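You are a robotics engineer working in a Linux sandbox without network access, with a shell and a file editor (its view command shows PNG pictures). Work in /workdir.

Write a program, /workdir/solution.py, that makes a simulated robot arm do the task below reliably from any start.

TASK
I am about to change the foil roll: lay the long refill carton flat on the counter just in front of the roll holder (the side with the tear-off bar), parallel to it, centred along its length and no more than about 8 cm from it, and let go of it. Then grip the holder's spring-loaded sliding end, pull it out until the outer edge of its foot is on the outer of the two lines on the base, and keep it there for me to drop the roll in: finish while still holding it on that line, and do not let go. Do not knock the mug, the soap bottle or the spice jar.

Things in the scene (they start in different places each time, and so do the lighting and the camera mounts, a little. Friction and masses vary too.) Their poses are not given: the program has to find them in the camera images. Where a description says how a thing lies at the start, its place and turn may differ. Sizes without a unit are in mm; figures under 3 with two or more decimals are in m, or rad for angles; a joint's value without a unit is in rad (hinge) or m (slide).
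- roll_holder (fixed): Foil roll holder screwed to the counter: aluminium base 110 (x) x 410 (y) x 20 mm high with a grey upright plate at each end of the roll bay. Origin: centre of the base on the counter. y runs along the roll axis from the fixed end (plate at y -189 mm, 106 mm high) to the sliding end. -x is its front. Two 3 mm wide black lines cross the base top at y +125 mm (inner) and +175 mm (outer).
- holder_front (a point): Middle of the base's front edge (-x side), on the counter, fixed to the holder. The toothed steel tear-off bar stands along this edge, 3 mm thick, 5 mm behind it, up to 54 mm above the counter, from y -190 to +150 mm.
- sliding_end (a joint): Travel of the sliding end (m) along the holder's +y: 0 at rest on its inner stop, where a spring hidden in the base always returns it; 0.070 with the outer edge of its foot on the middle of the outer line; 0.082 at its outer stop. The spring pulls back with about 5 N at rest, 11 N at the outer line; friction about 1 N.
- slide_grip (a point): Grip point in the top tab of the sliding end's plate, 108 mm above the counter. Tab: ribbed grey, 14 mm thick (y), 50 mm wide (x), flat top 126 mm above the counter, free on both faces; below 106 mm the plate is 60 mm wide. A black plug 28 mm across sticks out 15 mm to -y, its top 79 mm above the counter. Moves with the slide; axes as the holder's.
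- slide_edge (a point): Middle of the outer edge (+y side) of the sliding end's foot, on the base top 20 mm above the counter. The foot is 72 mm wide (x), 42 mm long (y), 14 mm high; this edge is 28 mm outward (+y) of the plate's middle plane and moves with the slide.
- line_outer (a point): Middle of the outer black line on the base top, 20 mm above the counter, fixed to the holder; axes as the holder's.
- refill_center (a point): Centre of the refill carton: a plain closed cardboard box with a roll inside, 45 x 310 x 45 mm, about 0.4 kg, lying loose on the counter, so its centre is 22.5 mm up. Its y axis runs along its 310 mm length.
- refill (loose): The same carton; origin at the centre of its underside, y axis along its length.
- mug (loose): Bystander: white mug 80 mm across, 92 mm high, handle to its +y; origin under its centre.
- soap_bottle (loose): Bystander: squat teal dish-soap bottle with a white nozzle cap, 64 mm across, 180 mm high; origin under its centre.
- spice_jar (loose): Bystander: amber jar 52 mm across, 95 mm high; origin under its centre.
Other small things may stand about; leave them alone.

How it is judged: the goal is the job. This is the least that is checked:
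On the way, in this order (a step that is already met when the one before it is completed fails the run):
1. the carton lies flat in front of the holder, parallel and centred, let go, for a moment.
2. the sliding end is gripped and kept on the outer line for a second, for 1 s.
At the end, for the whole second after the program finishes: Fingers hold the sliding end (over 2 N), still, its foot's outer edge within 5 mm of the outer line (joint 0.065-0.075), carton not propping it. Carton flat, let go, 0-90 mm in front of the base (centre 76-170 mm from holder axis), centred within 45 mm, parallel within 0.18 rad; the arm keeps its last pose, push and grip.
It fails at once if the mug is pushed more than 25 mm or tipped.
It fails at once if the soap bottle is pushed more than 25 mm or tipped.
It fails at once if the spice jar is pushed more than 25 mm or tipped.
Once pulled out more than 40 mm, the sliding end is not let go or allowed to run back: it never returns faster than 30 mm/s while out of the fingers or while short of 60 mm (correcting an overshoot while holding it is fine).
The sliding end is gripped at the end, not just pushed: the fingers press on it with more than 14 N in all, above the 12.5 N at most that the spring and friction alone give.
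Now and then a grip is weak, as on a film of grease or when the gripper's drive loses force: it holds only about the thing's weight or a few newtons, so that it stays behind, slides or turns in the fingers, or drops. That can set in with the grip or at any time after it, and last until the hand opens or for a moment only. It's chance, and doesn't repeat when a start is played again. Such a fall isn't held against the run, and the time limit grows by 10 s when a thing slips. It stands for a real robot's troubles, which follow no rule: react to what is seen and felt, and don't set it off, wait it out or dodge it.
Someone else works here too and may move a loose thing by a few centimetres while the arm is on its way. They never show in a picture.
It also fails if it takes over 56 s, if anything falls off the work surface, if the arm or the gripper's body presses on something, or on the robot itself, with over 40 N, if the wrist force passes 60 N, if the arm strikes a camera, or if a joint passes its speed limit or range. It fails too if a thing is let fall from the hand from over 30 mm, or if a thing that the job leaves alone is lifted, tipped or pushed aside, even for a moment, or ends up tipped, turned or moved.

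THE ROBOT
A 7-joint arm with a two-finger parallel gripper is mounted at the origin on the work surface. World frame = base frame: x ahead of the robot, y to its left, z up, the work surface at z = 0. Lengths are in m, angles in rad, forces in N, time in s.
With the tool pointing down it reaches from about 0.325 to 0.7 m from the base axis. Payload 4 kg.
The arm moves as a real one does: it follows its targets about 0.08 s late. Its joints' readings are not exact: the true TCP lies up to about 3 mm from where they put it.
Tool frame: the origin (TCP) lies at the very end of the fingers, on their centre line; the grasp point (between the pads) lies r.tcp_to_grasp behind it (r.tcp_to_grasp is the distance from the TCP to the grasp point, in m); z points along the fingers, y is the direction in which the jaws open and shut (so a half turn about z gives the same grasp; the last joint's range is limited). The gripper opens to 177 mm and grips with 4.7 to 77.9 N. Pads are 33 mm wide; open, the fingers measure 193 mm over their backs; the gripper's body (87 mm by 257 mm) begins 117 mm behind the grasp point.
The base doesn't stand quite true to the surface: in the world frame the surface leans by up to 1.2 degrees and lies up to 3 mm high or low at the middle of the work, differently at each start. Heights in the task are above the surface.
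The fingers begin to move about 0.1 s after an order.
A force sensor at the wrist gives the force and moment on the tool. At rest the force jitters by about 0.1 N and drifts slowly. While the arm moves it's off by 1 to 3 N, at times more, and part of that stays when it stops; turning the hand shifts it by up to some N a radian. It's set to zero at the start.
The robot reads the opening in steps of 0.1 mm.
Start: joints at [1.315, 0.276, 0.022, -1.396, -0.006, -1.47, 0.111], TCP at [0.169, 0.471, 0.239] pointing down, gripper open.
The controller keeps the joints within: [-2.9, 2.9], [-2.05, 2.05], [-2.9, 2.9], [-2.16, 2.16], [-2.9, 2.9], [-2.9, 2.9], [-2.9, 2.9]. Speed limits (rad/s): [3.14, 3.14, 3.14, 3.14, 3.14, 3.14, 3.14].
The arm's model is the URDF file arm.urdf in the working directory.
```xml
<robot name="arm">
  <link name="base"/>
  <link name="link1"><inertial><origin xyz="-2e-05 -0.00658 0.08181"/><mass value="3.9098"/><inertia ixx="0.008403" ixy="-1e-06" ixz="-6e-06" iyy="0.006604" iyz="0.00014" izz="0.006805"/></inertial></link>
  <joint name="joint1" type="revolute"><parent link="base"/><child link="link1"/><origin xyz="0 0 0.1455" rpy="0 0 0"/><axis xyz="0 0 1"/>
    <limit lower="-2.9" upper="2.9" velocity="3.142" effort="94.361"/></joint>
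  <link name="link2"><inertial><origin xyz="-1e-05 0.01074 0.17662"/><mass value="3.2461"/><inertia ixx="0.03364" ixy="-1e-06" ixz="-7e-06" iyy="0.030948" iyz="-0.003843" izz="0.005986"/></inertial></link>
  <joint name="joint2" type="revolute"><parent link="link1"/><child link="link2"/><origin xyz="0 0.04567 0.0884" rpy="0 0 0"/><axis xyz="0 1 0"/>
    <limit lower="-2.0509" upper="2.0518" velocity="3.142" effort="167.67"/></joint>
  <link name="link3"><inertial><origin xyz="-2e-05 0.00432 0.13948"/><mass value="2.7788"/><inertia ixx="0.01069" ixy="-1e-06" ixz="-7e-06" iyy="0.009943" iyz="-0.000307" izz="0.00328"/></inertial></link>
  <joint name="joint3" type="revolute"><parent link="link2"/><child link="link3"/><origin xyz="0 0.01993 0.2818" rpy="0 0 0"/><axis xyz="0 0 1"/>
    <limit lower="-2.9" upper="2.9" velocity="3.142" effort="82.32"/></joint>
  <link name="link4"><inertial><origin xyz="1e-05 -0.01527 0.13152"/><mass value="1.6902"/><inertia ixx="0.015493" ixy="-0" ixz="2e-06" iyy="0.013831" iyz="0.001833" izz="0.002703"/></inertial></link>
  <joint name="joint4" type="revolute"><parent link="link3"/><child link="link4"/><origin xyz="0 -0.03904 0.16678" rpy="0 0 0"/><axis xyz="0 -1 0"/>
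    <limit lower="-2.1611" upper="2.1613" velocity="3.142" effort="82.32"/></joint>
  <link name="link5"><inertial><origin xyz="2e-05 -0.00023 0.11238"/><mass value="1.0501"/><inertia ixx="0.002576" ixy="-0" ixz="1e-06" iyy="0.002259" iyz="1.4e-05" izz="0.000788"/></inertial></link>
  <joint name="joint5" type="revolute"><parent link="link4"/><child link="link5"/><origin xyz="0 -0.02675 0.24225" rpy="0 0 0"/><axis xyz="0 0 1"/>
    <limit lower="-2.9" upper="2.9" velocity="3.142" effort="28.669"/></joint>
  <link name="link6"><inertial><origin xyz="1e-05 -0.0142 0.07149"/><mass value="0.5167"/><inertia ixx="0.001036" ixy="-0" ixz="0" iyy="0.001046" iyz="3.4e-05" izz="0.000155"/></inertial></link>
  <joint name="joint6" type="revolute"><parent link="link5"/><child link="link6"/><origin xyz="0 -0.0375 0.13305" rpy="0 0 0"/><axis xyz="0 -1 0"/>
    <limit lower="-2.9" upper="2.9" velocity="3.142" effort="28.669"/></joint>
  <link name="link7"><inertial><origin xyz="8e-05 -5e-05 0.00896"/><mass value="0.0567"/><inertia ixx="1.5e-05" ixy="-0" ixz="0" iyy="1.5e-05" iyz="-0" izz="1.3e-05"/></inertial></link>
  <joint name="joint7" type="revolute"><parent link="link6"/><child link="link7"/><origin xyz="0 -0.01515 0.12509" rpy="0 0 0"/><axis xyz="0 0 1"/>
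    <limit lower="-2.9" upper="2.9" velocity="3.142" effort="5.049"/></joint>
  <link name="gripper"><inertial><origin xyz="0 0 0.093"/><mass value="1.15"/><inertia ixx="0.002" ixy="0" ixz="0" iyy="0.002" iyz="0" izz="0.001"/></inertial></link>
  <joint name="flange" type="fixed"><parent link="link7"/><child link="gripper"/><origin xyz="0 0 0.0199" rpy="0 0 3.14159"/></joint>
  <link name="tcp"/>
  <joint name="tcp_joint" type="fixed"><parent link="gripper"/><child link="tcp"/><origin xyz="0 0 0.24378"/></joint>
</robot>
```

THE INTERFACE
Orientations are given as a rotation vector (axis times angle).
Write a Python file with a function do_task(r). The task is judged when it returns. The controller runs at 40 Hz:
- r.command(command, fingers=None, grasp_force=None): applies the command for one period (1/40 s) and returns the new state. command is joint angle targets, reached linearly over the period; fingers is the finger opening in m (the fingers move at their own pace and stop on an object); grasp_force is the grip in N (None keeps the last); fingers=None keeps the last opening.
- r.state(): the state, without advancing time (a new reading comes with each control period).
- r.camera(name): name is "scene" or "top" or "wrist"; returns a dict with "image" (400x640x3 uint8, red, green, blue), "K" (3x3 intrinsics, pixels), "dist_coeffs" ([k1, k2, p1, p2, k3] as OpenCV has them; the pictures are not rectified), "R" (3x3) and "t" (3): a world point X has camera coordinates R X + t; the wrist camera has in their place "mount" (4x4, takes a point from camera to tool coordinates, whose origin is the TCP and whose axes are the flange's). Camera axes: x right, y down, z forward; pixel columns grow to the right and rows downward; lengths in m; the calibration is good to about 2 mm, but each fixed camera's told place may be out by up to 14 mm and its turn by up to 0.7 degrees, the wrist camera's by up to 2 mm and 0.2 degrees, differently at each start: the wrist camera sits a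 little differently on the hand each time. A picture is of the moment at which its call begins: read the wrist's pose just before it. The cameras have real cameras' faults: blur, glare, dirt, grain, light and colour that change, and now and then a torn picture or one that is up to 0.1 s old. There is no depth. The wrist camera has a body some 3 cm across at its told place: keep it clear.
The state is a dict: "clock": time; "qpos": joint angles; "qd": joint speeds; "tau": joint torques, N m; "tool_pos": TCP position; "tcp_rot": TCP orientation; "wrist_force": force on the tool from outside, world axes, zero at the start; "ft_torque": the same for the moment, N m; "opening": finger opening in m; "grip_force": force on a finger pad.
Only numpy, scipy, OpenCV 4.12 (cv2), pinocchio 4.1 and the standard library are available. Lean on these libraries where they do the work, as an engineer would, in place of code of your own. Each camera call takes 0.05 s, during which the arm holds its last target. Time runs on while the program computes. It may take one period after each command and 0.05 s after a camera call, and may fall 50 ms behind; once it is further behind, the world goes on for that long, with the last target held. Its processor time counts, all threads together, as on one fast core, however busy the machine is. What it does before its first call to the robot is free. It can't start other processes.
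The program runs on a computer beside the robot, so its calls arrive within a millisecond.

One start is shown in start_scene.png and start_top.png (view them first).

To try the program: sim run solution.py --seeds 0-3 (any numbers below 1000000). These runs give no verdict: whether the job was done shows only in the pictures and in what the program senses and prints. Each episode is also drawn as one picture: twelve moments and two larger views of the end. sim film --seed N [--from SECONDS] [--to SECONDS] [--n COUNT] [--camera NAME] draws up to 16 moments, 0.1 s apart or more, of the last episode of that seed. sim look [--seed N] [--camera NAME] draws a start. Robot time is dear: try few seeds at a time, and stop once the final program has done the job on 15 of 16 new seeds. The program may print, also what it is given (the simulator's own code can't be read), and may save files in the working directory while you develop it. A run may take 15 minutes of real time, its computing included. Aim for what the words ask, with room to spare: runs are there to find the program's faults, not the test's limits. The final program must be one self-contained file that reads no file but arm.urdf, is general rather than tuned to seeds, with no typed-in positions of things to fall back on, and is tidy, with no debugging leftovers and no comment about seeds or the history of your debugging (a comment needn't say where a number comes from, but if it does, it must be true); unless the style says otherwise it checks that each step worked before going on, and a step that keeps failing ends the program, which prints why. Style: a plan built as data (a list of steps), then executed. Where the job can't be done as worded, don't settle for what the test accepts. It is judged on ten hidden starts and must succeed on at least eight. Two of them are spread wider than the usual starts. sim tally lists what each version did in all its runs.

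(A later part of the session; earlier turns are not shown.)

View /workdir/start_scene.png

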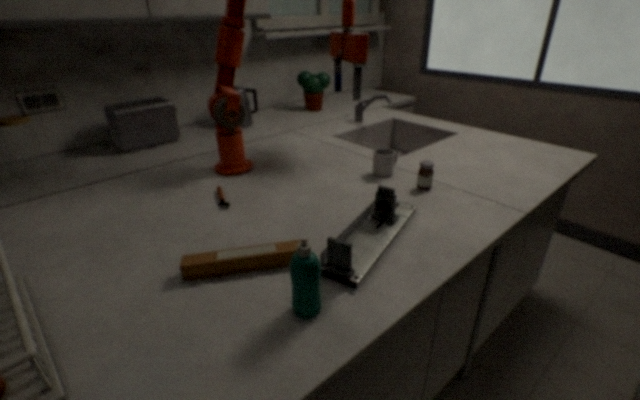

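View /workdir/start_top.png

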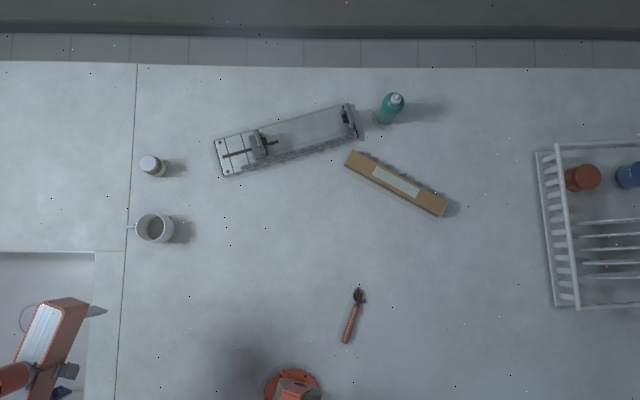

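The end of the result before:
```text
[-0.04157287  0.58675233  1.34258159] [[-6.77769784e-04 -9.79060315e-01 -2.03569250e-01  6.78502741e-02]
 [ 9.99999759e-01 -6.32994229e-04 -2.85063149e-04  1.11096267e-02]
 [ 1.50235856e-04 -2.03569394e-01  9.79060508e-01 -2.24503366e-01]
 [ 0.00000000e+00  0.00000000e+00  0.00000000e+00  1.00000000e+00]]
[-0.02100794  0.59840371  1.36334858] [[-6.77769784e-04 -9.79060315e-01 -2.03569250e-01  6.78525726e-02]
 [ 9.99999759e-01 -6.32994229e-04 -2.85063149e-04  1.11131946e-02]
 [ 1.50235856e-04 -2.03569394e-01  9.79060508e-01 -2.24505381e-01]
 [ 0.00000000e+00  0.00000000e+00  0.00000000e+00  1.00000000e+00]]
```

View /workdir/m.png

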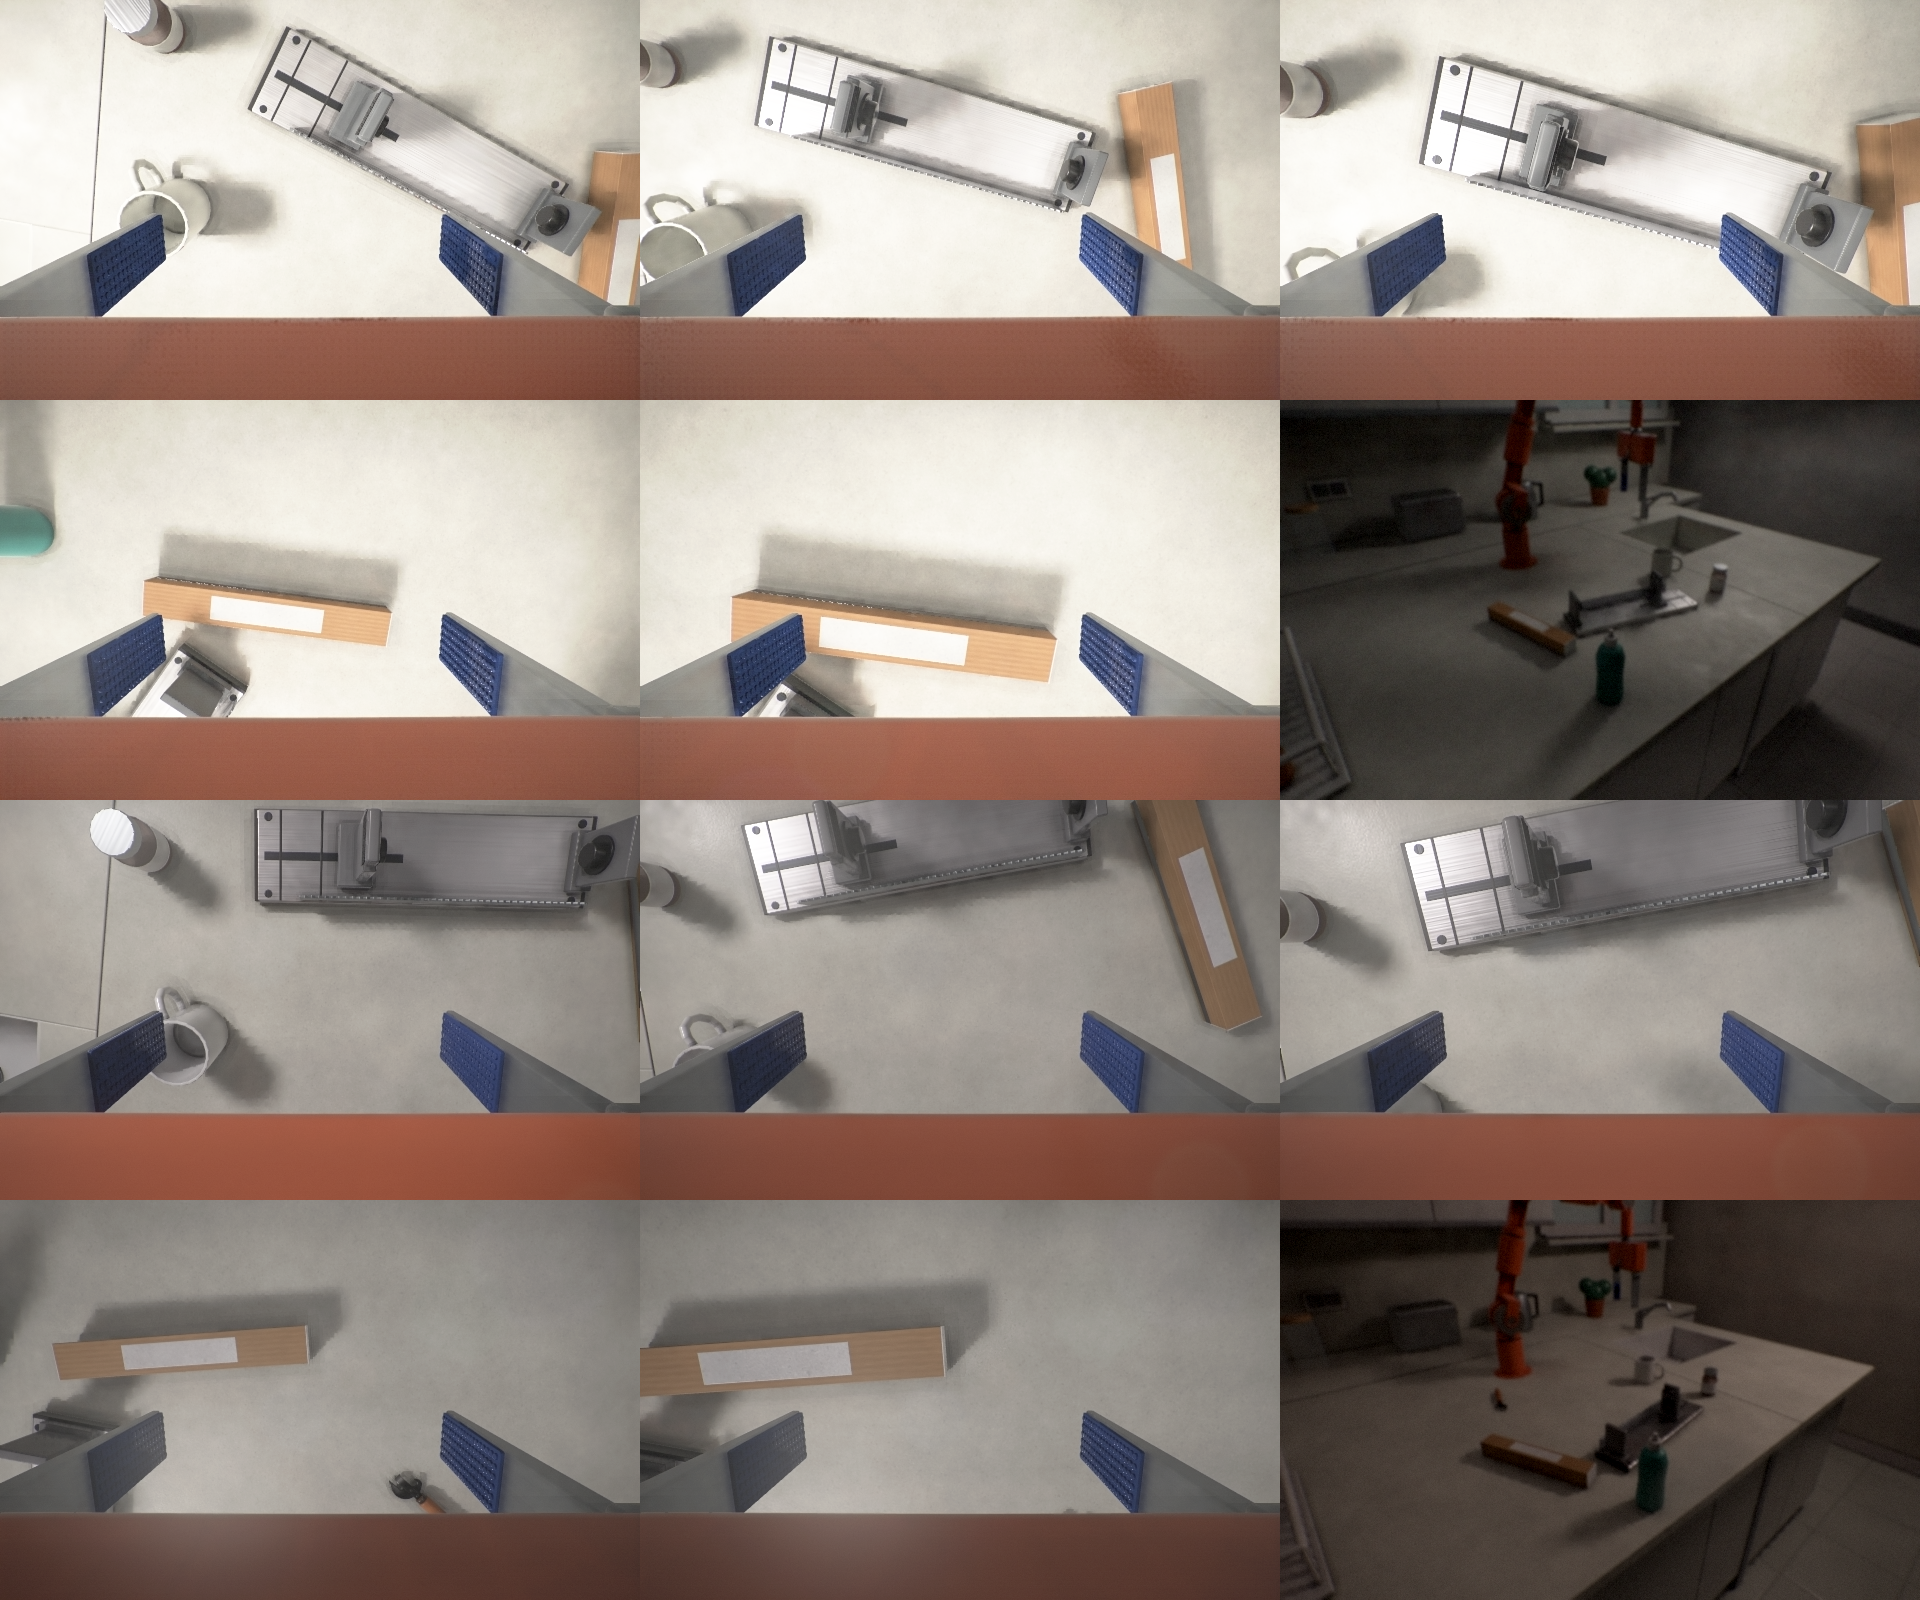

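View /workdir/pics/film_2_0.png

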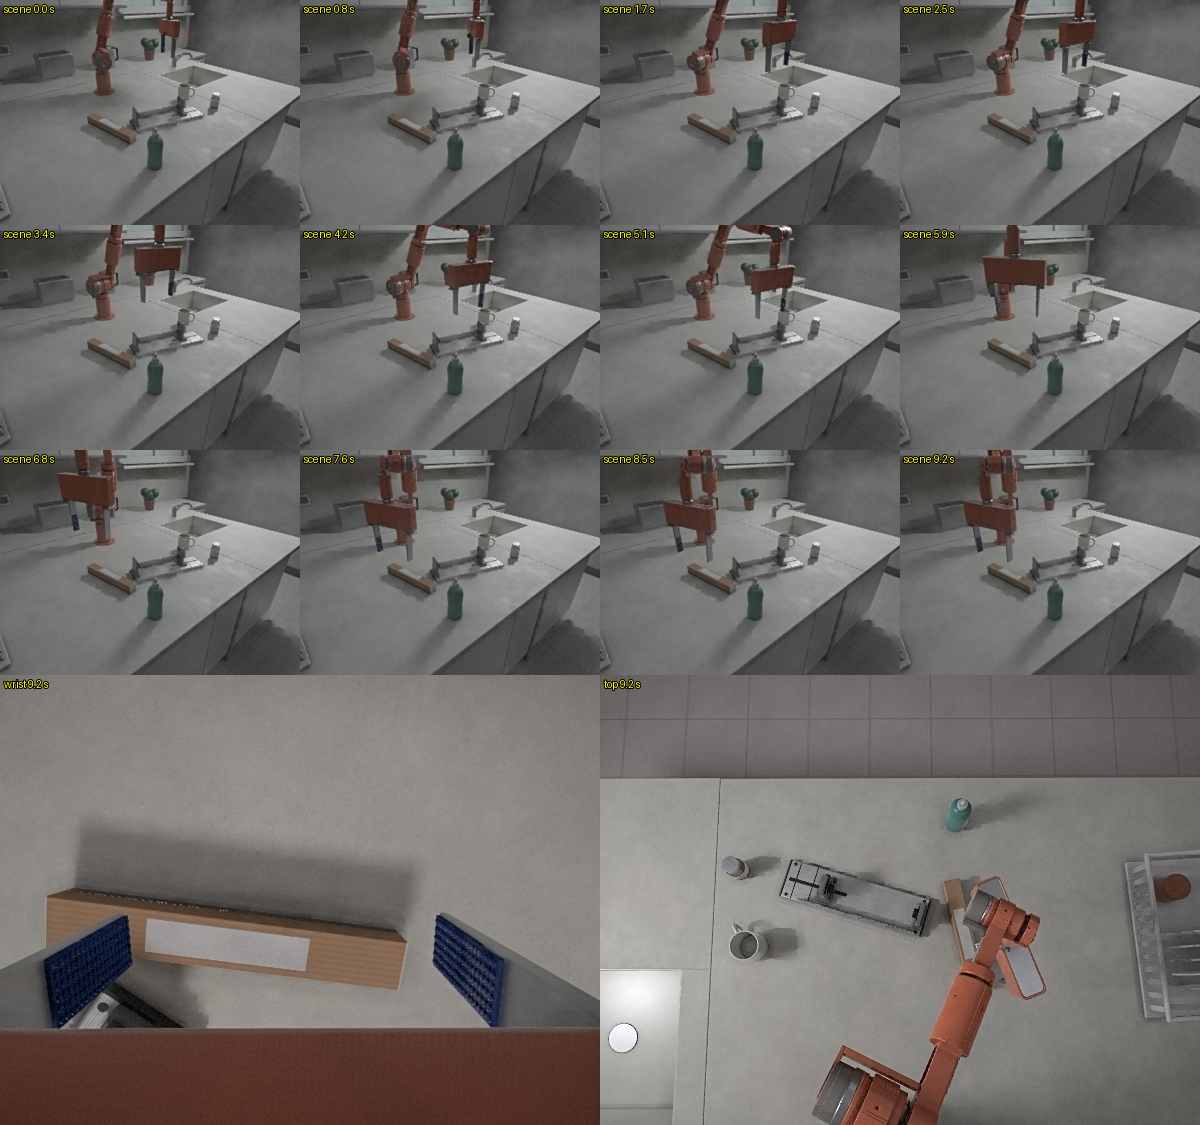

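```bash
cd /workdir; cat > dev/o.py <<'E'
import cv2,numpy as np,pickle,glob
from scipy.spatial.transform import Rotation as Rot
def ext(s,c):
    if 'mount' not in c: return c['R'],c['t']
    T=np.eye(4);T[:3,:3]=Rot.from_rotvec(s['tcp_rot']).as_matrix();T[:3,3]=s['tool_pos']
    T=np.linalg.inv(T@c['mount']);return T[:3,:3],T[:3,3]
def back(s,c,uv,z):
    R,t=ext(s,c);n=cv2.undistortPoints(np.array(uv,float).reshape(-1,1,2),c['K'],c['dist_coeffs']).reshape(-1,2)
    d=np.c_[n,np.ones(len(n))]@R;o=-R.T@t
    return o+d*((z-o[2])/d[:,2:])
def ortho(s,c,o,yaw,z,W,H,res):
    R,t=ext(s,c)
    v,u=np.mgrid[0:H,0:W];x=-(v-H/2)*res;y=-(u-W/2)*res
    P=np.stack([o[0]+np.cos(yaw)*x-np.sin(yaw)*y,o[1]+np.sin(yaw)*x+np.cos(yaw)*y,z+0*x],-1).reshape(-1,3)
    p=cv2.projectPoints(P,cv2.Rodrigues(R)[0],t,c['K'],c['dist_coeffs'])[0].reshape(H,W,2).astype('f')
    return cv2.remap(c['image'],p,None,cv2.INTER_CUBIC)[...,::-1]
if __name__=='__main__':
  fs=sorted(glob.glob('dev/d1_*'))
  d=pickle.load(open(fs[0],'rb'));w=[(s,c) for n,s,c in d if n=='wrist'][::2]
  P=back(*w[1],[(142,41),(129,121),(441,135),(421,202)],0.02);print(P)
  o=P.mean(0);a=P[:2].mean(0)-P[2:].mean(0);yaw=np.arctan2(-a[0],a[1]);print(o,yaw,np.linalg.norm(a))
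  rows=[ortho(*w[i],o,yaw,.02,1840,560,.00025) for i in (1,2)]+[ortho(*d[0][1:],o,yaw,.02,1840,560,.00025)]
  m=np.vstack(rows).copy()
  for k in range(0,1840,40): cv2.line(m,(k,555),(k,565+(10 if (k-920)%200==0 else 0)),(0,0,255))
  cv2.imwrite('m.png',m)
  P=back(*w[3],[(211,196),(209,219),(324,210),(322,233),(144,181),(143,215),(392,212),(388,246)],0.045);print(P)
  for i,j in [(0,1),(2,3),(0,2),(1,3),(4,5),(6,7),(4,6),(5,7)]:print(np.linalg.norm(P[i]-P[j]))
  print(P[:4].mean(0),P[4:].mean(0))
E
python3 dev/o.py
```

View /workdir/m.png

```text
[[ 0.69035318  0.25478682  0.02      ]
 [ 0.59473634  0.28038162  0.02      ]
 [ 0.57704252 -0.11690571  0.02      ]
 [ 0.48964389 -0.09628514  0.02      ]]
[0.58794398 0.0804944  0.02      ] -0.2839562239818763 0.3897889028661383
[[ 0.55687364 -0.21878191  0.045     ]
 [ 0.5501967  -0.18960088  0.045     ]
 [ 0.41918419 -0.25309669  0.045     ]
 [ 0.41058255 -0.22427334  0.045     ]
 [ 0.64092651 -0.20654343  0.045     ]
 [ 0.63035562 -0.16394786  0.045     ]
 [ 0.33876818 -0.28155278  0.045     ]
 [ 0.32550763 -0.23863068  0.045     ]]
0.029935160712926432
0.03007945662059313
0.14190099048774754
0.1438551044114828
0.043887650062038354
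0.04492381239069845
0.31132950479319454
0.3138627441289182
[ 0.48420927 -0.2214382   0.045     ] [ 0.48388949 -0.22266869  0.045     ]
```

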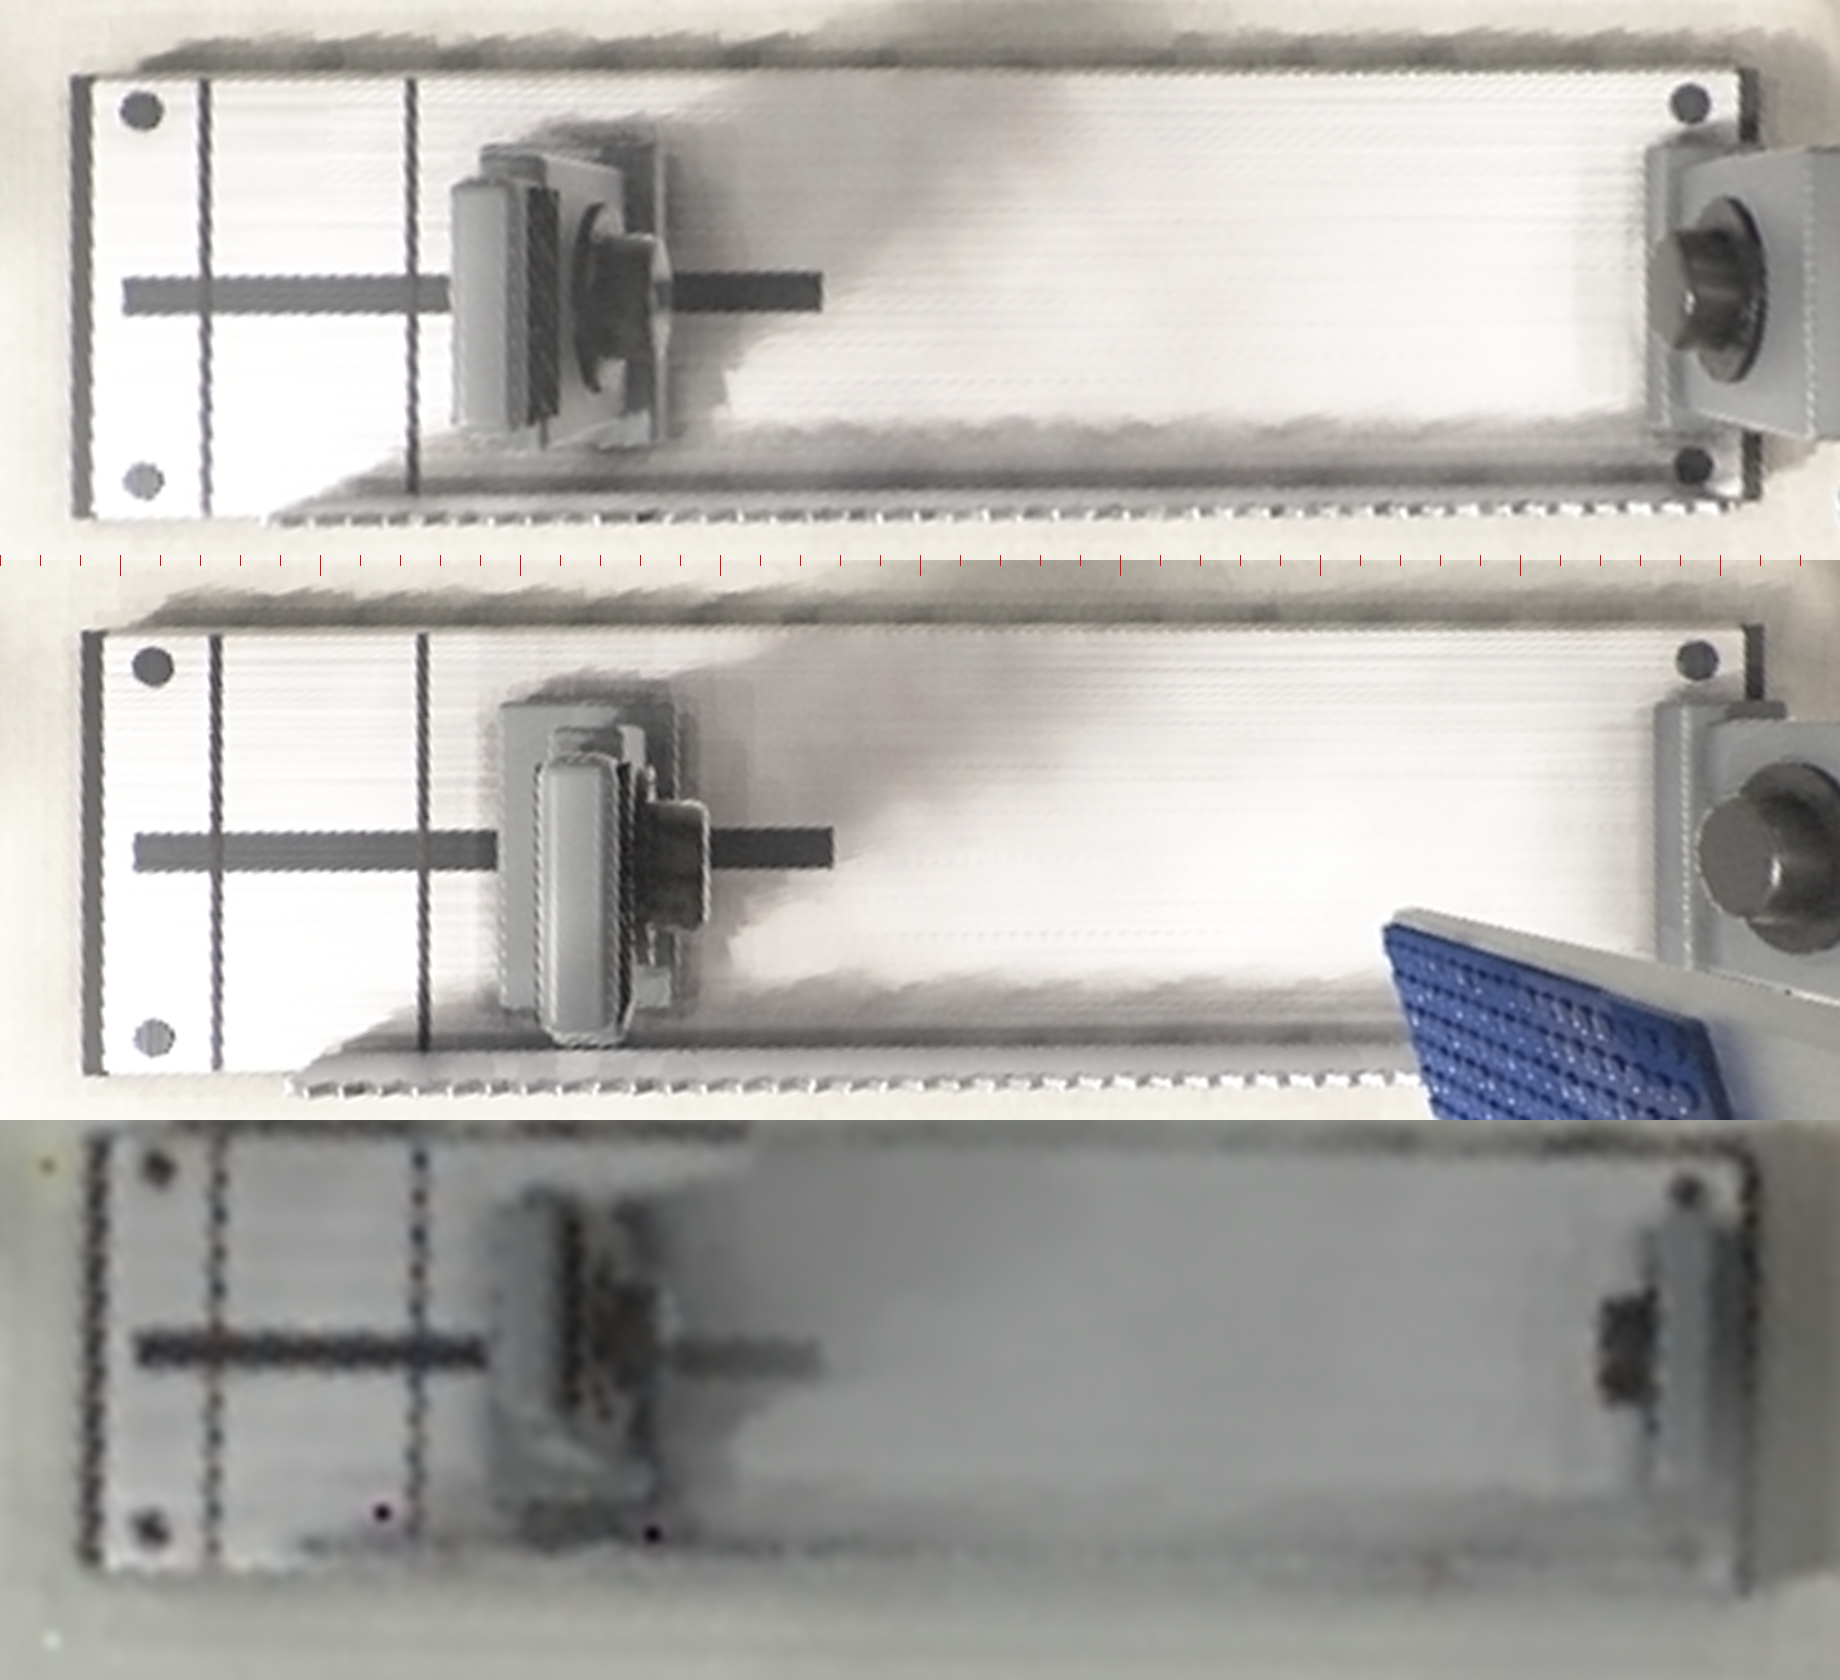

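```bash
cd /workdir; cat > solution.py <<'E'
"""Lay the refill carton in front of the foil roll holder, then hold the sliding end on the outer line.

The top camera finds things roughly, the wrist camera measures them, and the job
itself is the list PLAN at the end of the file, run by do_task.

A pose is (x, y, z, yaw, tilt_x, tilt_y) in the world: a turn about z, then the
small tilt of the counter. The hand's pose has the fingers pointing down and the
jaws along its y. Units are m, rad, N and s.
"""
from collections import Counter, deque
from typing import Callable, NamedTuple, Optional

import cv2
import numpy as np
import pinocchio as pin
from scipy.ndimage import gaussian_filter1d, map_coordinates
from scipy.optimize import least_squares, lsq_linear

cv2.setNumThreads(1)

# Robot
DT = 1 / 40
JOINT_LIMITS = np.array([2.9, 2.05, 2.9, 2.16, 2.9, 2.9, 2.9]) - 0.04
JOINT_SPEED = 2.0
WIDE_OPEN = 0.177
FINGER_THICKNESS, FINGER_WIDTH = 0.008, 0.033
BODY_HALF_LENGTH, BODY_HALF_WIDTH = 0.129, 0.044
WRIST_CLEAR_ROWS = 310          # the gripper's body fills the wrist picture below this row
TRAVEL_HEIGHT = 0.22            # fingertips above the tallest bystander

# Holder, in its own frame
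BASE_HALF = np.array([0.055, 0.2075])
BASE_TOP = 0.020
INNER_LINE, OUTER_LINE = 0.125, 0.175
TRAVEL = 0.070
FOOT_TOP, FOOT_REACH = 0.034, 0.028
TAB_REST = OUTER_LINE - TRAVEL - FOOT_REACH
TAB_THICKNESS, TAB_GRIP_HEIGHT = 0.014, 0.110
SLOT_HALF_WIDTH, SLOT_ENDS = 0.0045, (0.025, 0.195)
CAP_EDGE = 0.2025
SCREWS = [(x, y) for x in (-0.045, 0.045) for y in (-0.190, 0.190)]
SCREW_RADIUS = 0.005

# Carton and bystanders
CARTON_HALF = np.array([0.0225, 0.155])
CARTON_SIDE = 0.045
LABEL_HALF = np.array([0.015, 0.071])
BOTTLE_RADIUS = 0.032

# How the job is done
GAP = 0.040                     # between the carton and the holder's base
TIP_HEIGHT = 0.009              # fingertips above the carton's underside
CARRY_HEIGHT = 0.024            # low, so that a carton that slips has not far to fall
CARTON_GRIP, TAB_GRIP, GENTLE_GRIP = 45.0, 35.0, 10.0


class StepFailed(Exception):
    """A step did not have the effect it should have."""


def require(condition, complaint):
    if not condition:
        raise StepFailed(complaint)


# ---------------------------------------------------------------- poses

def rotation(pose):
    return pin.exp3(np.array([pose[4], pose[5], 0.0])) @ pin.exp3(np.array([0.0, 0.0, pose[3]]))


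def to_world(pose, points):
    return np.asarray(points, float) @ rotation(pose).T + pose[:3]


def to_local(pose, points):
    return (np.asarray(points, float) - pose[:3]) @ rotation(pose)


def offset(pose, x=0.0, y=0.0, z=0.0, turn=0.0):
    """The pose moved along its own axes and turned about its own z."""
    return np.r_[to_world(pose, [x, y, z]), pose[3] + turn, pose[4:]]


def wrap(angle, period=2 * np.pi):
    return (angle + period / 2) % period - period / 2


def rectangle(x0, x1, y0, y1):
    return np.array([[x0, y0], [x1, y0], [x1, y1], [x0, y1]])


def centred_rectangle(half):
    return rectangle(-half[0], half[0], -half[1], half[1])


def turned(points, yaw):
    return points @ np.array([[np.cos(yaw), np.sin(yaw)], [-np.sin(yaw), np.cos(yaw)]])


def fill(canvas, corners, value):
    """Paints a convex polygon whose corners are given as (row, column)."""
    cv2.fillConvexPoly(canvas, np.round(corners[:, ::-1] * 16).astype(np.int32), value, shift=4)


# ---------------------------------------------------------------- pictures

class View:
    """The median of three pictures taken at rest, with the camera's geometry."""

    def __init__(self, shots, state):
        shot = shots[-1]
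        a, b, c = (s["image"] for s in shots)
        image = np.maximum(np.minimum(a, b), np.minimum(np.maximum(a, b), c))
        self.K, self.distortion = shot["K"], np.asarray(shot["dist_coeffs"], float)
        self.clear = np.ones(image.shape[:2], np.uint8)
        if "mount" in shot:
            tool = pin.SE3(pin.exp3(np.asarray(state["tcp_rot"])), np.asarray(state["tool_pos"]))
            self.camera = tool * pin.SE3(np.asarray(shot["mount"]))
            self.mask_gripper(tool, state["opening"])
        else:
            self.camera = pin.SE3(np.asarray(shot["R"]), np.asarray(shot["t"])).inverse()
        red, green, blue = cv2.split(image.astype(np.float32) + 8)
        self.dark = -np.log((red + green + blue) / 3)
        self.brown = self.against_counter(np.log(red / blue))
        self.teal = self.against_counter(np.log(green / red))

    def against_counter(self, channel):
        return channel - np.median(channel[::4, ::4][self.clear[::4, ::4] > 0])

    def mask_gripper(self, tool, opening):
        self.clear[WRIST_CLEAR_ROWS:] = 0
        for side in (-1, 1):
            finger = np.array([[x, side * (opening / 2 + y), z]
                               for x in (-FINGER_WIDTH / 2 - 0.002, FINGER_WIDTH / 2 + 0.002)
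                               for y in (-0.002, FINGER_THICKNESS + 0.002) for z in (-0.125, 0.002)])
            pixels = self.project(finger @ tool.rotation.T + tool.translation)
            cv2.fillConvexPoly(self.clear, cv2.convexHull(pixels.astype(np.int32)), 0)

    def project(self, points):
        """Pixels of world points; points far outside the picture stay outside it."""
        seen = (points - self.camera.translation) @ self.camera.rotation
        x, y = (np.clip(seen[..., i] / np.maximum(seen[..., 2], 1e-3), -1.1, 1.1) for i in (0, 1))
        k1, k2, p1, p2, k3 = self.distortion
        r2 = x * x + y * y
        radial = np.maximum(1 + r2 * (k1 + r2 * (k2 + r2 * k3)), 0.85)
        u = x * radial + 2 * p1 * x * y + p2 * (r2 + 2 * x * x)
        v = y * radial + 2 * p2 * x * y + p1 * (r2 + 2 * y * y)
        return np.stack([self.K[0, 0] * u + self.K[0, 2], self.K[1, 1] * v + self.K[1, 2]], -1)

    def sample(self, channel, pixels):
        return map_coordinates(channel, [pixels[..., 1], pixels[..., 0]], order=1, mode="nearest")

    def sees(self, pixels):
        return map_coordinates(self.clear, [pixels[..., 1], pixels[..., 0]], order=0) > 0


class Chart:
    """A view resampled on a level plane: rows run along the world's x, columns along its y."""

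    def __init__(self, view, centre, half, height, cell):
        self.cell, self.corner = cell, np.asarray(centre[:2]) - half
        rows, columns = (np.arange(0, 2 * h, cell) for h in np.broadcast_to(half, 2))
        x, y = np.meshgrid(rows + self.corner[0], columns + self.corner[1], indexing="ij")
        self.pixels = view.project(np.stack([x, y, np.full_like(x, height)], -1)).astype(np.float32)
        self.seen = cv2.remap(view.clear, self.pixels, None, cv2.INTER_NEAREST)

    def of(self, channel):
        return cv2.remap(channel, self.pixels, None, cv2.INTER_LINEAR, borderMode=cv2.BORDER_REPLICATE)

    def index(self, xy):
        return (xy - self.corner) / self.cell

    def match(self, feature, shapes, yaws):
        """Best score and (x, y, yaw) of a pattern given as [(polygon, value), ...]."""
        feature = cv2.GaussianBlur(feature * self.seen, (0, 0), 1.0)
        feature += np.float32(0.02) * np.random.default_rng(0).standard_normal(feature.shape, np.float32)
        best = (-1.0, None)
        for yaw in yaws:
            polygons = [turned(polygon, yaw) / self.cell for polygon, _ in shapes]
            half = np.ceil(np.abs(np.vstack(polygons)).max(0) + 0.015 / self.cell).astype(int)
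            pattern = np.zeros(3 * (2 * half + 1), np.float32)
            for polygon, (_, value) in zip(polygons, shapes):
                fill(pattern, 3 * (polygon + half) + 1, value)
            pattern = cv2.GaussianBlur(cv2.resize(pattern, None, fx=1 / 3, fy=1 / 3, interpolation=cv2.INTER_AREA),
                                       (0, 0), 1.0)
            _, score, _, spot = cv2.minMaxLoc(cv2.matchTemplate(feature, pattern, cv2.TM_CCOEFF_NORMED))
            if score > best[0]:
                best = (score, np.r_[self.corner + (np.array(spot[::-1]) + half) * self.cell, yaw])
        return best


def edge(start, end, normal, z, spacing=0.004):
    """Rows (point, normal) along a straight edge; the picture's value rises along the normal."""
    count = max(3, int(np.hypot(*np.subtract(end, start)) / spacing))
    return np.c_[np.linspace(start, end, count), np.full(count, z), np.tile([*normal, 0.0], (count, 1))]


def find_edges(view, channel, pose, edges, reach, contrast):
    """Searches along each edge's normal; returns its pixel, its direction, and whether seen and found."""
    expected = view.project(to_world(pose, edges[:, :3]))
    normals = view.project(to_world(pose, edges[:, :3] + 1e-3 * edges[:, 3:])) - expected
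    normals /= np.linalg.norm(normals, axis=1, keepdims=True) + 1e-12
    steps = np.arange(-reach - 1, reach + 1.01, 0.5)
    rays = expected[:, None] + steps[:, None] * normals[:, None]
    slope = 2 * gaussian_filter1d(view.sample(channel, rays), 1.2, axis=1, order=1, mode="nearest")
    peak = 1 + np.argmax((slope * (1 - 0.4 * (steps / steps[-1]) ** 2))[:, 1:-1], axis=1)
    before, at, after = (slope[np.arange(len(peak)), peak + i] for i in (-1, 0, 1))
    shift = np.clip(0.5 * (after - before) / np.maximum(2 * at - before - after, 1e-6), -1, 1)
    seen = view.sees(rays[:, [0, -1]]).all(1)
    found = seen & (at > contrast) & (np.abs(steps[peak]) <= reach)
    return expected + (steps[peak] + 0.5 * shift)[:, None] * normals, normals, seen, found


def fit_pose(view, channel, edges, guess, spread, contrast, reaches):
    """Pose that lays the model's edges on the picture's, and the share of edges that agree with it."""
    change = np.zeros(6)
    for reach in reaches:
        pixels, normals, seen, found = find_edges(view, channel, guess + change * spread, edges, reach, contrast)
        if found.sum() < 20:
            return guess, 0.0

        def misfit(change):
            model = view.project(to_world(guess + change * spread, edges[found, :3]))
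            return ((model - pixels[found]) * normals[found]).sum(1)

        change = least_squares(lambda c: np.r_[misfit(c), 0.5 * c], change, loss="soft_l1",
                               f_scale=0.5, max_nfev=12, ftol=1e-4).x
    return guess + change * spread, (np.abs(misfit(change)) < 1).sum() / seen.sum()


# ---------------------------------------------------------------- the holder in pictures

def holder_pattern():
    """The dark marks on the base top, with the sliding end at rest."""
    width = BASE_HALF[0]
    marks = [rectangle(-width, width, y - 0.0015, y + 0.0015) for y in (INNER_LINE, OUTER_LINE)]
    marks += [rectangle(-width, width, s * CAP_EDGE, s * BASE_HALF[1]) for s in (-1, 1)]
    marks += [rectangle(-SLOT_HALF_WIDTH, SLOT_HALF_WIDTH, *span)
              for span in ((SLOT_ENDS[0], TAB_REST - 0.014), (TAB_REST + FOOT_REACH, SLOT_ENDS[1]))]
    marks += [centred_rectangle([0.9 * SCREW_RADIUS] * 2) + screw for screw in SCREWS]
    return [(mark, 1.0) for mark in marks]


def holder_edges():
    """The outlines of those marks, where the sliding end at rest leaves them in sight."""
    edges = []
    for side in (-1, 1):
        for y in (INNER_LINE, OUTER_LINE):
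            edges += [edge((x0, y + side * 0.0015), (x1, y + side * 0.0015), (0, -side), BASE_TOP)
                      for x0, x1 in ((-0.040, -0.009), (0.009, 0.051))]
        edges += [edge((side * SLOT_HALF_WIDTH, y0), (side * SLOT_HALF_WIDTH, y1), (-side, 0), BASE_TOP)
                  for y0, y1 in ((0.028, 0.048), (0.131, 0.169), (0.181, 0.192))]
    edges.append(edge((-0.002, SLOT_ENDS[0]), (0.002, SLOT_ENDS[0]), (0, 1), BASE_TOP))
    edges.append(edge((-0.002, SLOT_ENDS[1]), (0.002, SLOT_ENDS[1]), (0, -1), BASE_TOP))
    edges.append(edge((-0.050, CAP_EDGE), (0.050, CAP_EDGE), (0, 1), BASE_TOP))
    edges.append(edge((0.040, -CAP_EDGE), (0.052, -CAP_EDGE), (0, -1), BASE_TOP))
    angles = np.linspace(0, 2 * np.pi, 12, endpoint=False)
    ring = np.c_[np.cos(angles), np.sin(angles), np.zeros(12)]
    edges += [np.c_[[x, y, BASE_TOP] + SCREW_RADIUS * ring, -ring] for x, y in SCREWS]
    return np.vstack(edges)


HOLDER_PATTERN, HOLDER_EDGES = holder_pattern(), holder_edges()


def search_holder(view, centre, half, yaws, cell):
    chart = Chart(view, centre, half, BASE_TOP, cell)
    size = int(0.018 / cell) | 1
    marks = cv2.morphologyEx(chart.of(view.dark), cv2.MORPH_TOPHAT, np.ones((size, size), np.uint8))
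    score, (x, y, yaw) = chart.match(np.minimum(marks, 0.5), HOLDER_PATTERN, yaws)
    return np.array([x, y, 0, yaw, 0, 0]), score


def fit_holder(view, guess, spread, reaches):
    return fit_pose(view, view.dark, HOLDER_EDGES, guess, np.array(spread), 0.04, reaches)


# ---------------------------------------------------------------- the carton in pictures

CARTON_PATTERN = [(centred_rectangle(CARTON_HALF), 1.0), (centred_rectangle(LABEL_HALF), 0.2)]


def search_carton(view, centre, half, yaws, cell):
    chart = Chart(view, centre, half, CARTON_SIDE, cell)
    score, (x, y, yaw) = chart.match(np.clip(chart.of(view.brown), 0, 0.5), CARTON_PATTERN, yaws)
    return np.array([x, y, 0, yaw, 0, 0]), score


def carton_edges(view, pose):
    """The carton's outline as this camera sees it, and its label's if that side is up."""
    eye = to_local(pose, view.camera.translation)
    label = view.project(to_world(pose, edge((0, -0.05), (0, 0.05), (0, 0), CARTON_SIDE)[:, :3]))
    label = label[view.sees(label)]
    label_up = len(label) > 0 and np.median(view.sample(view.brown, label)) < 0.25
    edges = []
    for outward in np.array([[1, 0], [-1, 0], [0, 1], [0, -1]]):
        along = outward[::-1]
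        z = 0.0 if eye[:2] @ outward > CARTON_HALF @ np.abs(outward) else CARTON_SIDE
        outlines = [(CARTON_HALF, -outward, z)] + label_up * [(LABEL_HALF, outward, CARTON_SIDE)]
        for half, normal, height in outlines:
            middle, span = outward * half, along * (half - 0.004)
            edges.append(edge(middle - span, middle + span, normal, height, 0.008 if outward[0] else 0.002))
    return np.vstack(edges)


def fit_carton(view, guess, spread):
    brown = np.clip(view.brown, -0.1, 1.0)
    return fit_pose(view, brown, carton_edges(view, guess), guess, np.array(spread), 0.05, (9, 4, 2))


# ---------------------------------------------------------------- obstacles and routes

def holder_distance(holder, xy):
    outside = np.abs(turned(xy - holder[:2], -holder[3])) - BASE_HALF
    return np.linalg.norm(np.maximum(outside, 0), axis=-1) + np.minimum(outside.max(-1), 0)


class Clutter:
    """Whatever else the top camera shows on the counter, as a map of distances."""

    def __init__(self, view, chart, holder, carton):
        self.chart, self.shift = chart, np.zeros(2)
        dark, brown, teal = (cv2.medianBlur(chart.of(c), 3) for c in (view.dark, view.brown, view.teal))
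        relief = cv2.morphologyEx(cv2.GaussianBlur(dark, (0, 0), 0.7), cv2.MORPH_GRADIENT, np.ones((3, 3), np.uint8))
        things = ((relief > 0.22) | (np.abs(brown) > 0.3) | (teal > 0.25)).astype(np.uint8) * chart.seen
        for pose, half in ((holder, BASE_HALF + 0.03), (carton, CARTON_HALF + 0.03)):
            fill(things, chart.index(turned(centred_rectangle(half), pose[3]) + pose[:2]), 0)
        _, labels, stats, _ = cv2.connectedComponentsWithStats(things)
        self.things = (things > 0) & (stats[labels, cv2.CC_STAT_AREA] * chart.cell ** 2 > 1.5e-4)
        self.to_things = self.distances(self.things)
        self.to_bottle = self.distances(self.things & (cv2.medianBlur(teal, 5) > 0.25))

    def distances(self, mask):
        return cv2.distanceTransform((~mask).astype(np.uint8), cv2.DIST_L2, 5).clip(0, 1e3) * self.chart.cell

    def lookup(self, distances, xy):
        index = self.chart.index(xy - self.shift)
        return map_coordinates(distances, [index[..., 0], index[..., 1]], order=0, mode="nearest")


def bezier(controls, s):
    s = np.asarray(s)[..., None]
    return np.concatenate([(1 - s) ** 3, 3 * s * (1 - s) ** 2, 3 * s * s * (1 - s), s ** 3], -1) @ controls


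def plan_route(start, goal, holder, clutter):
    """The roomiest short curve between two hand poses holding the carton: cost, least room, control poses."""
    direct = np.linspace(start, goal, 4)
    controls = np.tile(direct, (500, 1, 1))
    random = np.random.default_rng(0)
    bends = random.standard_normal((499, 2, 3)) * random.uniform(0.1, 1, (499, 1, 1))
    controls[1:, 1:3, [0, 1, 3]] += bends * [0.12, 0.12, 0.6]
    poses = bezier(controls, np.linspace(0, 1, 25))
    xy, yaw = poses[..., None, :2], poses[..., 3]
    along = np.stack([np.cos(yaw), np.sin(yaw)], -1)[..., None, :]
    across = along[..., ::-1] * [-1, 1]
    spine = xy + along * np.linspace(-1, 1, 11)[:, None] * (CARTON_HALF[1] - 0.01)
    body = xy + across * np.linspace(-1, 1, 3)[:, None] * (BODY_HALF_LENGTH - 0.02)
    radius = CARTON_HALF[0] + 0.004
    to_holder = holder_distance(holder, spine).min(-1) - radius
    to_things = clutter.lookup(clutter.to_things, spine).min(-1) - radius
    to_bottle = clutter.lookup(clutter.to_bottle, body).min(-1) - BODY_HALF_WIDTH
    to_base = np.linalg.norm(poses[..., :2], axis=-1) - 0.33

    def crowding(room, wanted):
        return (np.maximum(1 - room / wanted, 0) ** 2).mean(-1)

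    length = np.linalg.norm(np.diff(poses[..., [0, 1, 3]] * [1, 1, 0.15], axis=1), axis=-1).sum(-1)
    cost = (length + 12 * crowding(to_holder, 0.04) + 2 * crowding(to_things, 0.06)
            + 4 * crowding(to_bottle, 0.05) + 2 * crowding(to_base, 0.05))
    best = np.argmin(cost)
    return cost[best], to_holder[best].min(), controls[best]


# ---------------------------------------------------------------- the arm

class Kinematics:
    def __init__(self):
        self.model = pin.buildModelFromUrdf("arm.urdf")
        self.data = self.model.createData()
        self.tcp = self.model.getFrameId("tcp")

    def solve(self, pose, q):
        """Joints for a hand pose, near q, with the elbow drawn upright as far as the limits allow."""
        target = rotation(pose) * [1, -1, -1]
        elbow = 0.97 * q[2]
        for _ in range(12):
            jacobian = pin.computeFrameJacobian(self.model, self.data, q, self.tcp, pin.LOCAL_WORLD_ALIGNED)
            tcp = pin.updateFramePlacement(self.model, self.data, self.tcp)
            error = np.r_[pose[:3] - tcp.translation, pin.log3(target @ tcp.rotation.T)]
            if np.abs(error).max() < 5e-5:
                return q
            matrix = np.vstack([jacobian, 0.002 * np.eye(7)[2], 0.001 * np.eye(7)])
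            wanted = np.r_[error, 0.002 * (elbow - q[2]), np.zeros(7)]
            step = np.linalg.lstsq(matrix, wanted, rcond=None)[0]
            if (np.abs(q + step) > JOINT_LIMITS).any():
                step = lsq_linear(matrix, wanted, (-JOINT_LIMITS - q, JOINT_LIMITS - q), method="bvls").x
            q = q + step / max(1.0, np.abs(step).max() / 0.3)
        require(np.abs(error).max() < 1e-3, f"the arm cannot reach {np.round(pose[:4], 3)}")
        return q


class Arm:
    """Smooth, guarded hand motions, the fingers, and pictures taken at rest."""

    def __init__(self, robot):
        self.kinematics = Kinematics()
        self.robot = robot
        self.state = robot.state()
        self.q = np.array(self.state["qpos"])
        axes = pin.exp3(np.asarray(self.state["tcp_rot"]))
        self.pose = np.r_[self.state["tool_pos"], np.arctan2(axes[1, 0], axes[0, 0]), 0, 0]
        self.fingers, self.grip = WIDE_OPEN, CARTON_GRIP
        self.forces = deque([np.zeros(3)], maxlen=8)

    @property
    def opening(self):
        return self.state["opening"]

    def force(self, samples=3):
        return np.mean(list(self.forces)[-samples:], axis=0)

    def tick(self):
        self.state = self.robot.command(self.q, fingers=self.fingers, grasp_force=self.grip)
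        self.forces.append(np.array(self.state["wrist_force"]))

    def wait(self, seconds):
        for _ in range(round(seconds / DT)):
            self.tick()

    def step_to(self, pose):
        self.q, self.pose = self.kinematics.solve(pose, self.q), pose
        self.tick()

    def follow(self, path, speed, stop=None, turn_rate=1.3):
        """Moves along path(0..1) at a mean speed; returns False if stop() cut the motion short."""
        knots = np.linspace(0, 1, 31)
        poses = np.array([path(s) for s in knots])
        joints = [self.q]
        for pose in poses[1:]:
            joints.append(self.kinematics.solve(pose, joints[-1]))
        joints = np.array(joints)
        length = np.linalg.norm(np.diff(poses[:, :3], axis=0), axis=1).sum()
        duration = max(length / speed, 1.9 * np.sqrt(length), np.abs(np.diff(poses[:, 3])).sum() / turn_rate,
                       1.875 * 30 * np.abs(np.diff(joints, axis=0)).max() / JOINT_SPEED, 0.2)
        count = int(np.ceil(duration / DT))
        for u in np.arange(1, count + 1) / count:
            s = u ** 3 * (10 - 15 * u + 6 * u * u)
            self.q = np.array([np.interp(s, knots, joint) for joint in joints.T])
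            self.step_to(path(s))
            if stop and stop():
                return False
        return True

    def move(self, goal, speed=0.35, stop=None):
        start = self.pose
        return self.follow(lambda s: start + s * (goal - start), speed, stop)

    def move_guarded(self, goal, speed, limit):
        """A move that backs off a little and returns False if the hand meets something."""
        start, before = self.pose, self.force()
        if self.move(goal, speed, lambda: np.linalg.norm(self.force(2) - before) > limit):
            return True
        back = start[:3] - goal[:3]
        self.step_to(np.r_[self.state["tool_pos"] + 0.001 * back / np.linalg.norm(back), self.pose[3:]])
        return False

    def set_fingers(self, opening, grip=None):
        """Orders the fingers and waits until they have stopped."""
        self.fingers, self.grip = opening, grip or self.grip
        history = deque(maxlen=4)
        self.wait(0.15)
        for _ in range(round(3 / DT)):
            self.tick()
            history.append(self.opening)
            if len(history) == 4 and np.ptp(history) < 3e-4:
                break

    def look(self, camera="wrist", settle=0.25):
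        self.wait(settle)
        return View([self.robot.camera(camera) for _ in range(3)], self.robot.state())
E
cat > dev/t1.py <<'E'
import sys;sys.path.insert(0,'.')
import pickle,glob,time
from solution import *
np.set_printoptions(precision=4,suppress=True,linewidth=150)
fs=sorted(glob.glob('dev/d1_*'))
for f in fs:
    d=pickle.load(open(f,'rb'))
    v=View([x[2] for x in d[:3]],d[0][1])
    t=time.time();h,s=search_holder(v,(.55,0),np.array([.38,.6]),np.radians(np.arange(-90,90,3)),.003);print(h,s,time.time()-t)
    t=time.time();c,s=search_carton(v,(.5,0),np.array([.42,.72]),np.radians(np.arange(-90,90,4)),.005);print(c,s,time.time()-t)
    w=[View([c_]*3,s_) for n,s_,c_ in d if n=='wrist'][::2]
    for v in w[:3]:
        t=time.time();g,s=search_holder(v,h,.27,h[3]+np.radians(np.arange(-4,4.1,1)),.002);t1=time.time()
        p,q=fit_holder(v,g,[.01,.01,.006,.03,.012,.012],(4,2.5,2));print('H',g[[0,1,3]],round(s,2),p,q,t1-t,time.time()-t1)
        px,n,seen,found=find_edges(v,v.dark,p,HOLDER_EDGES,2,.04)
        res=((px-v.project(to_world(p,HOLDER_EDGES[:,:3])))*n).sum(1)
        # group residuals
        E=HOLDER_EDGES;out=[]
        def grp(m): 
            m=m&found; return round(float(np.median(res[m])),2) if m.any() else None
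        print('   cap',grp(E[:,1]==CAP_EDGE),grp(E[:,1]==-CAP_EDGE),'slotends',grp(E[:,1]==.025),grp(E[:,1]==.195),'slot',grp(abs(E[:,0])==.0045),'lines',[grp(abs(E[:,1]-y)<1e-6) for y in (.1235,.1265,.1735,.1765)])
        for k in range(4):
            i=slice(len(E)-48+12*k,len(E)-36+12*k);m=found[i]
            if m.sum()>7: print('   screw',SCREWS[k],np.linalg.lstsq(np.c_[E[i,3:5],np.ones(12)][m],res[i][m],rcond=None)[0])
    for v in w[3:]:
        t=time.time();g,s=search_carton(v,c,.25,c[3]+np.radians(np.arange(-20,21,3)),.003);t1=time.time()
        p,q=fit_carton(v,g,[.02,.02,.006,.05,.005,.005]);print('C',g[[0,1,3]],round(s,2),p,q,t1-t,time.time()-t1)
        E=carton_edges(v,p);px,n,seen,found=find_edges(v,np.clip(v.brown,-.1,1),p,E,3,.05);res=((px-v.project(to_world(p,E[:,:3])))*n).sum(1)
        print('   ',[(val,grp(E[:,a]==val)) for a,vs in ((0,(.0225,-.0225,.015,-.015)),(1,(.155,-.155,.071,-.071))) for val in vs])
E
python3 dev/t1.py
```

```text
[ 0.596   0.078   0.     -0.3142  0.      0.    ] 0.6328648328781128 0.10799312591552734
[ 0.49   -0.225   0.     -1.3614  0.      0.    ] 0.9363335967063904 0.03365659713745117
H [ 0.588   0.08   -0.2793] 0.56 [ 0.5864  0.0796  0.0054 -0.2776  0.0194 -0.0031] 0.9941860465116279 0.0247957706451416 0.013290166854858398
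   cap -0.03 -0.22 slotends 0.1 0.14 slot -0.22 lines [0.1, 0.18, 0.16, 0.11]
   screw (-0.045, 0.19) [-0.0571  0.0358  0.3271]
   screw (0.045, -0.19) [ 0.0432 -0.1264  0.0203]
   screw (0.045, 0.19) [0.1145 0.0119 0.2141]
H [ 0.586   0.084  -0.2793] 0.48 [ 0.5853  0.0801  0.0077 -0.2775  0.0201 -0.0013] 1.0 0.023928403854370117 0.012033700942993164
   cap -0.01 -0.13 slotends 0.09 0.01 slot -0.13 lines [0.11, 0.16, 0.1, 0.09]
   screw (-0.045, -0.19) [ 0.1316 -0.1095  0.2034]
   screw (-0.045, 0.19) [-0.0645  0.008   0.3529]
   screw (0.045, -0.19) [-0.0507 -0.0579  0.0863]
   screw (0.045, 0.19) [0.075  0.2114 0.0935]
H [ 0.586   0.082  -0.2793] 0.43 [ 0.5861  0.0785  0.0066 -0.2791  0.0215 -0.0021] 1.0 0.02326202392578125 0.01695728302001953
   cap -0.05 -0.28 slotends 0.02 -0.07 slot -0.31 lines [0.21, 0.32, 0.14, 0.04]
   screw (-0.045, 0.19) [-0.0424  0.1372  0.3206]
   screw (0.045, -0.19) [ 0.0247 -0.1344 -0.0846]
   screw (0.045, 0.19) [0.1368 0.1982 0.1527]
Traceback (most recent call last):
  File "/workdir/dev/t1.py", line 27, in <module>
    p,q=fit_carton(v,g,[.02,.02,.006,.05,.005,.005]);print('C',g[[0,1,3]],round(s,2),p,q,t1-t,time.time()-t1)
        ~~~~~~~~~~^^^^^^^^^^^^^^^^^^^^^^^^^^^^^^^^^^
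  File "/workdir/solution.py", line 309, in fit_carton
    return fit_pose(view, brown, carton_edges(view, guess), guess, np.array(spread), 0.05, (9, 4, 2))
                                 ~~~~~~~~~~~~^^^^^^^^^^^^^
  File "/workdir/solution.py", line 300, in carton_edges
    outlines = [(CARTON_HALF, -outward, z)] + label_up * [(LABEL_HALF, outward, CARTON_SIDE)]
                                              ~~~~~~~~~^~~~~~~~~~~~~~~~~~~~~~~~~~~~~~~~~~~~~~
TypeError: can't multiply sequence by non-int of type 'numpy.bool'
```

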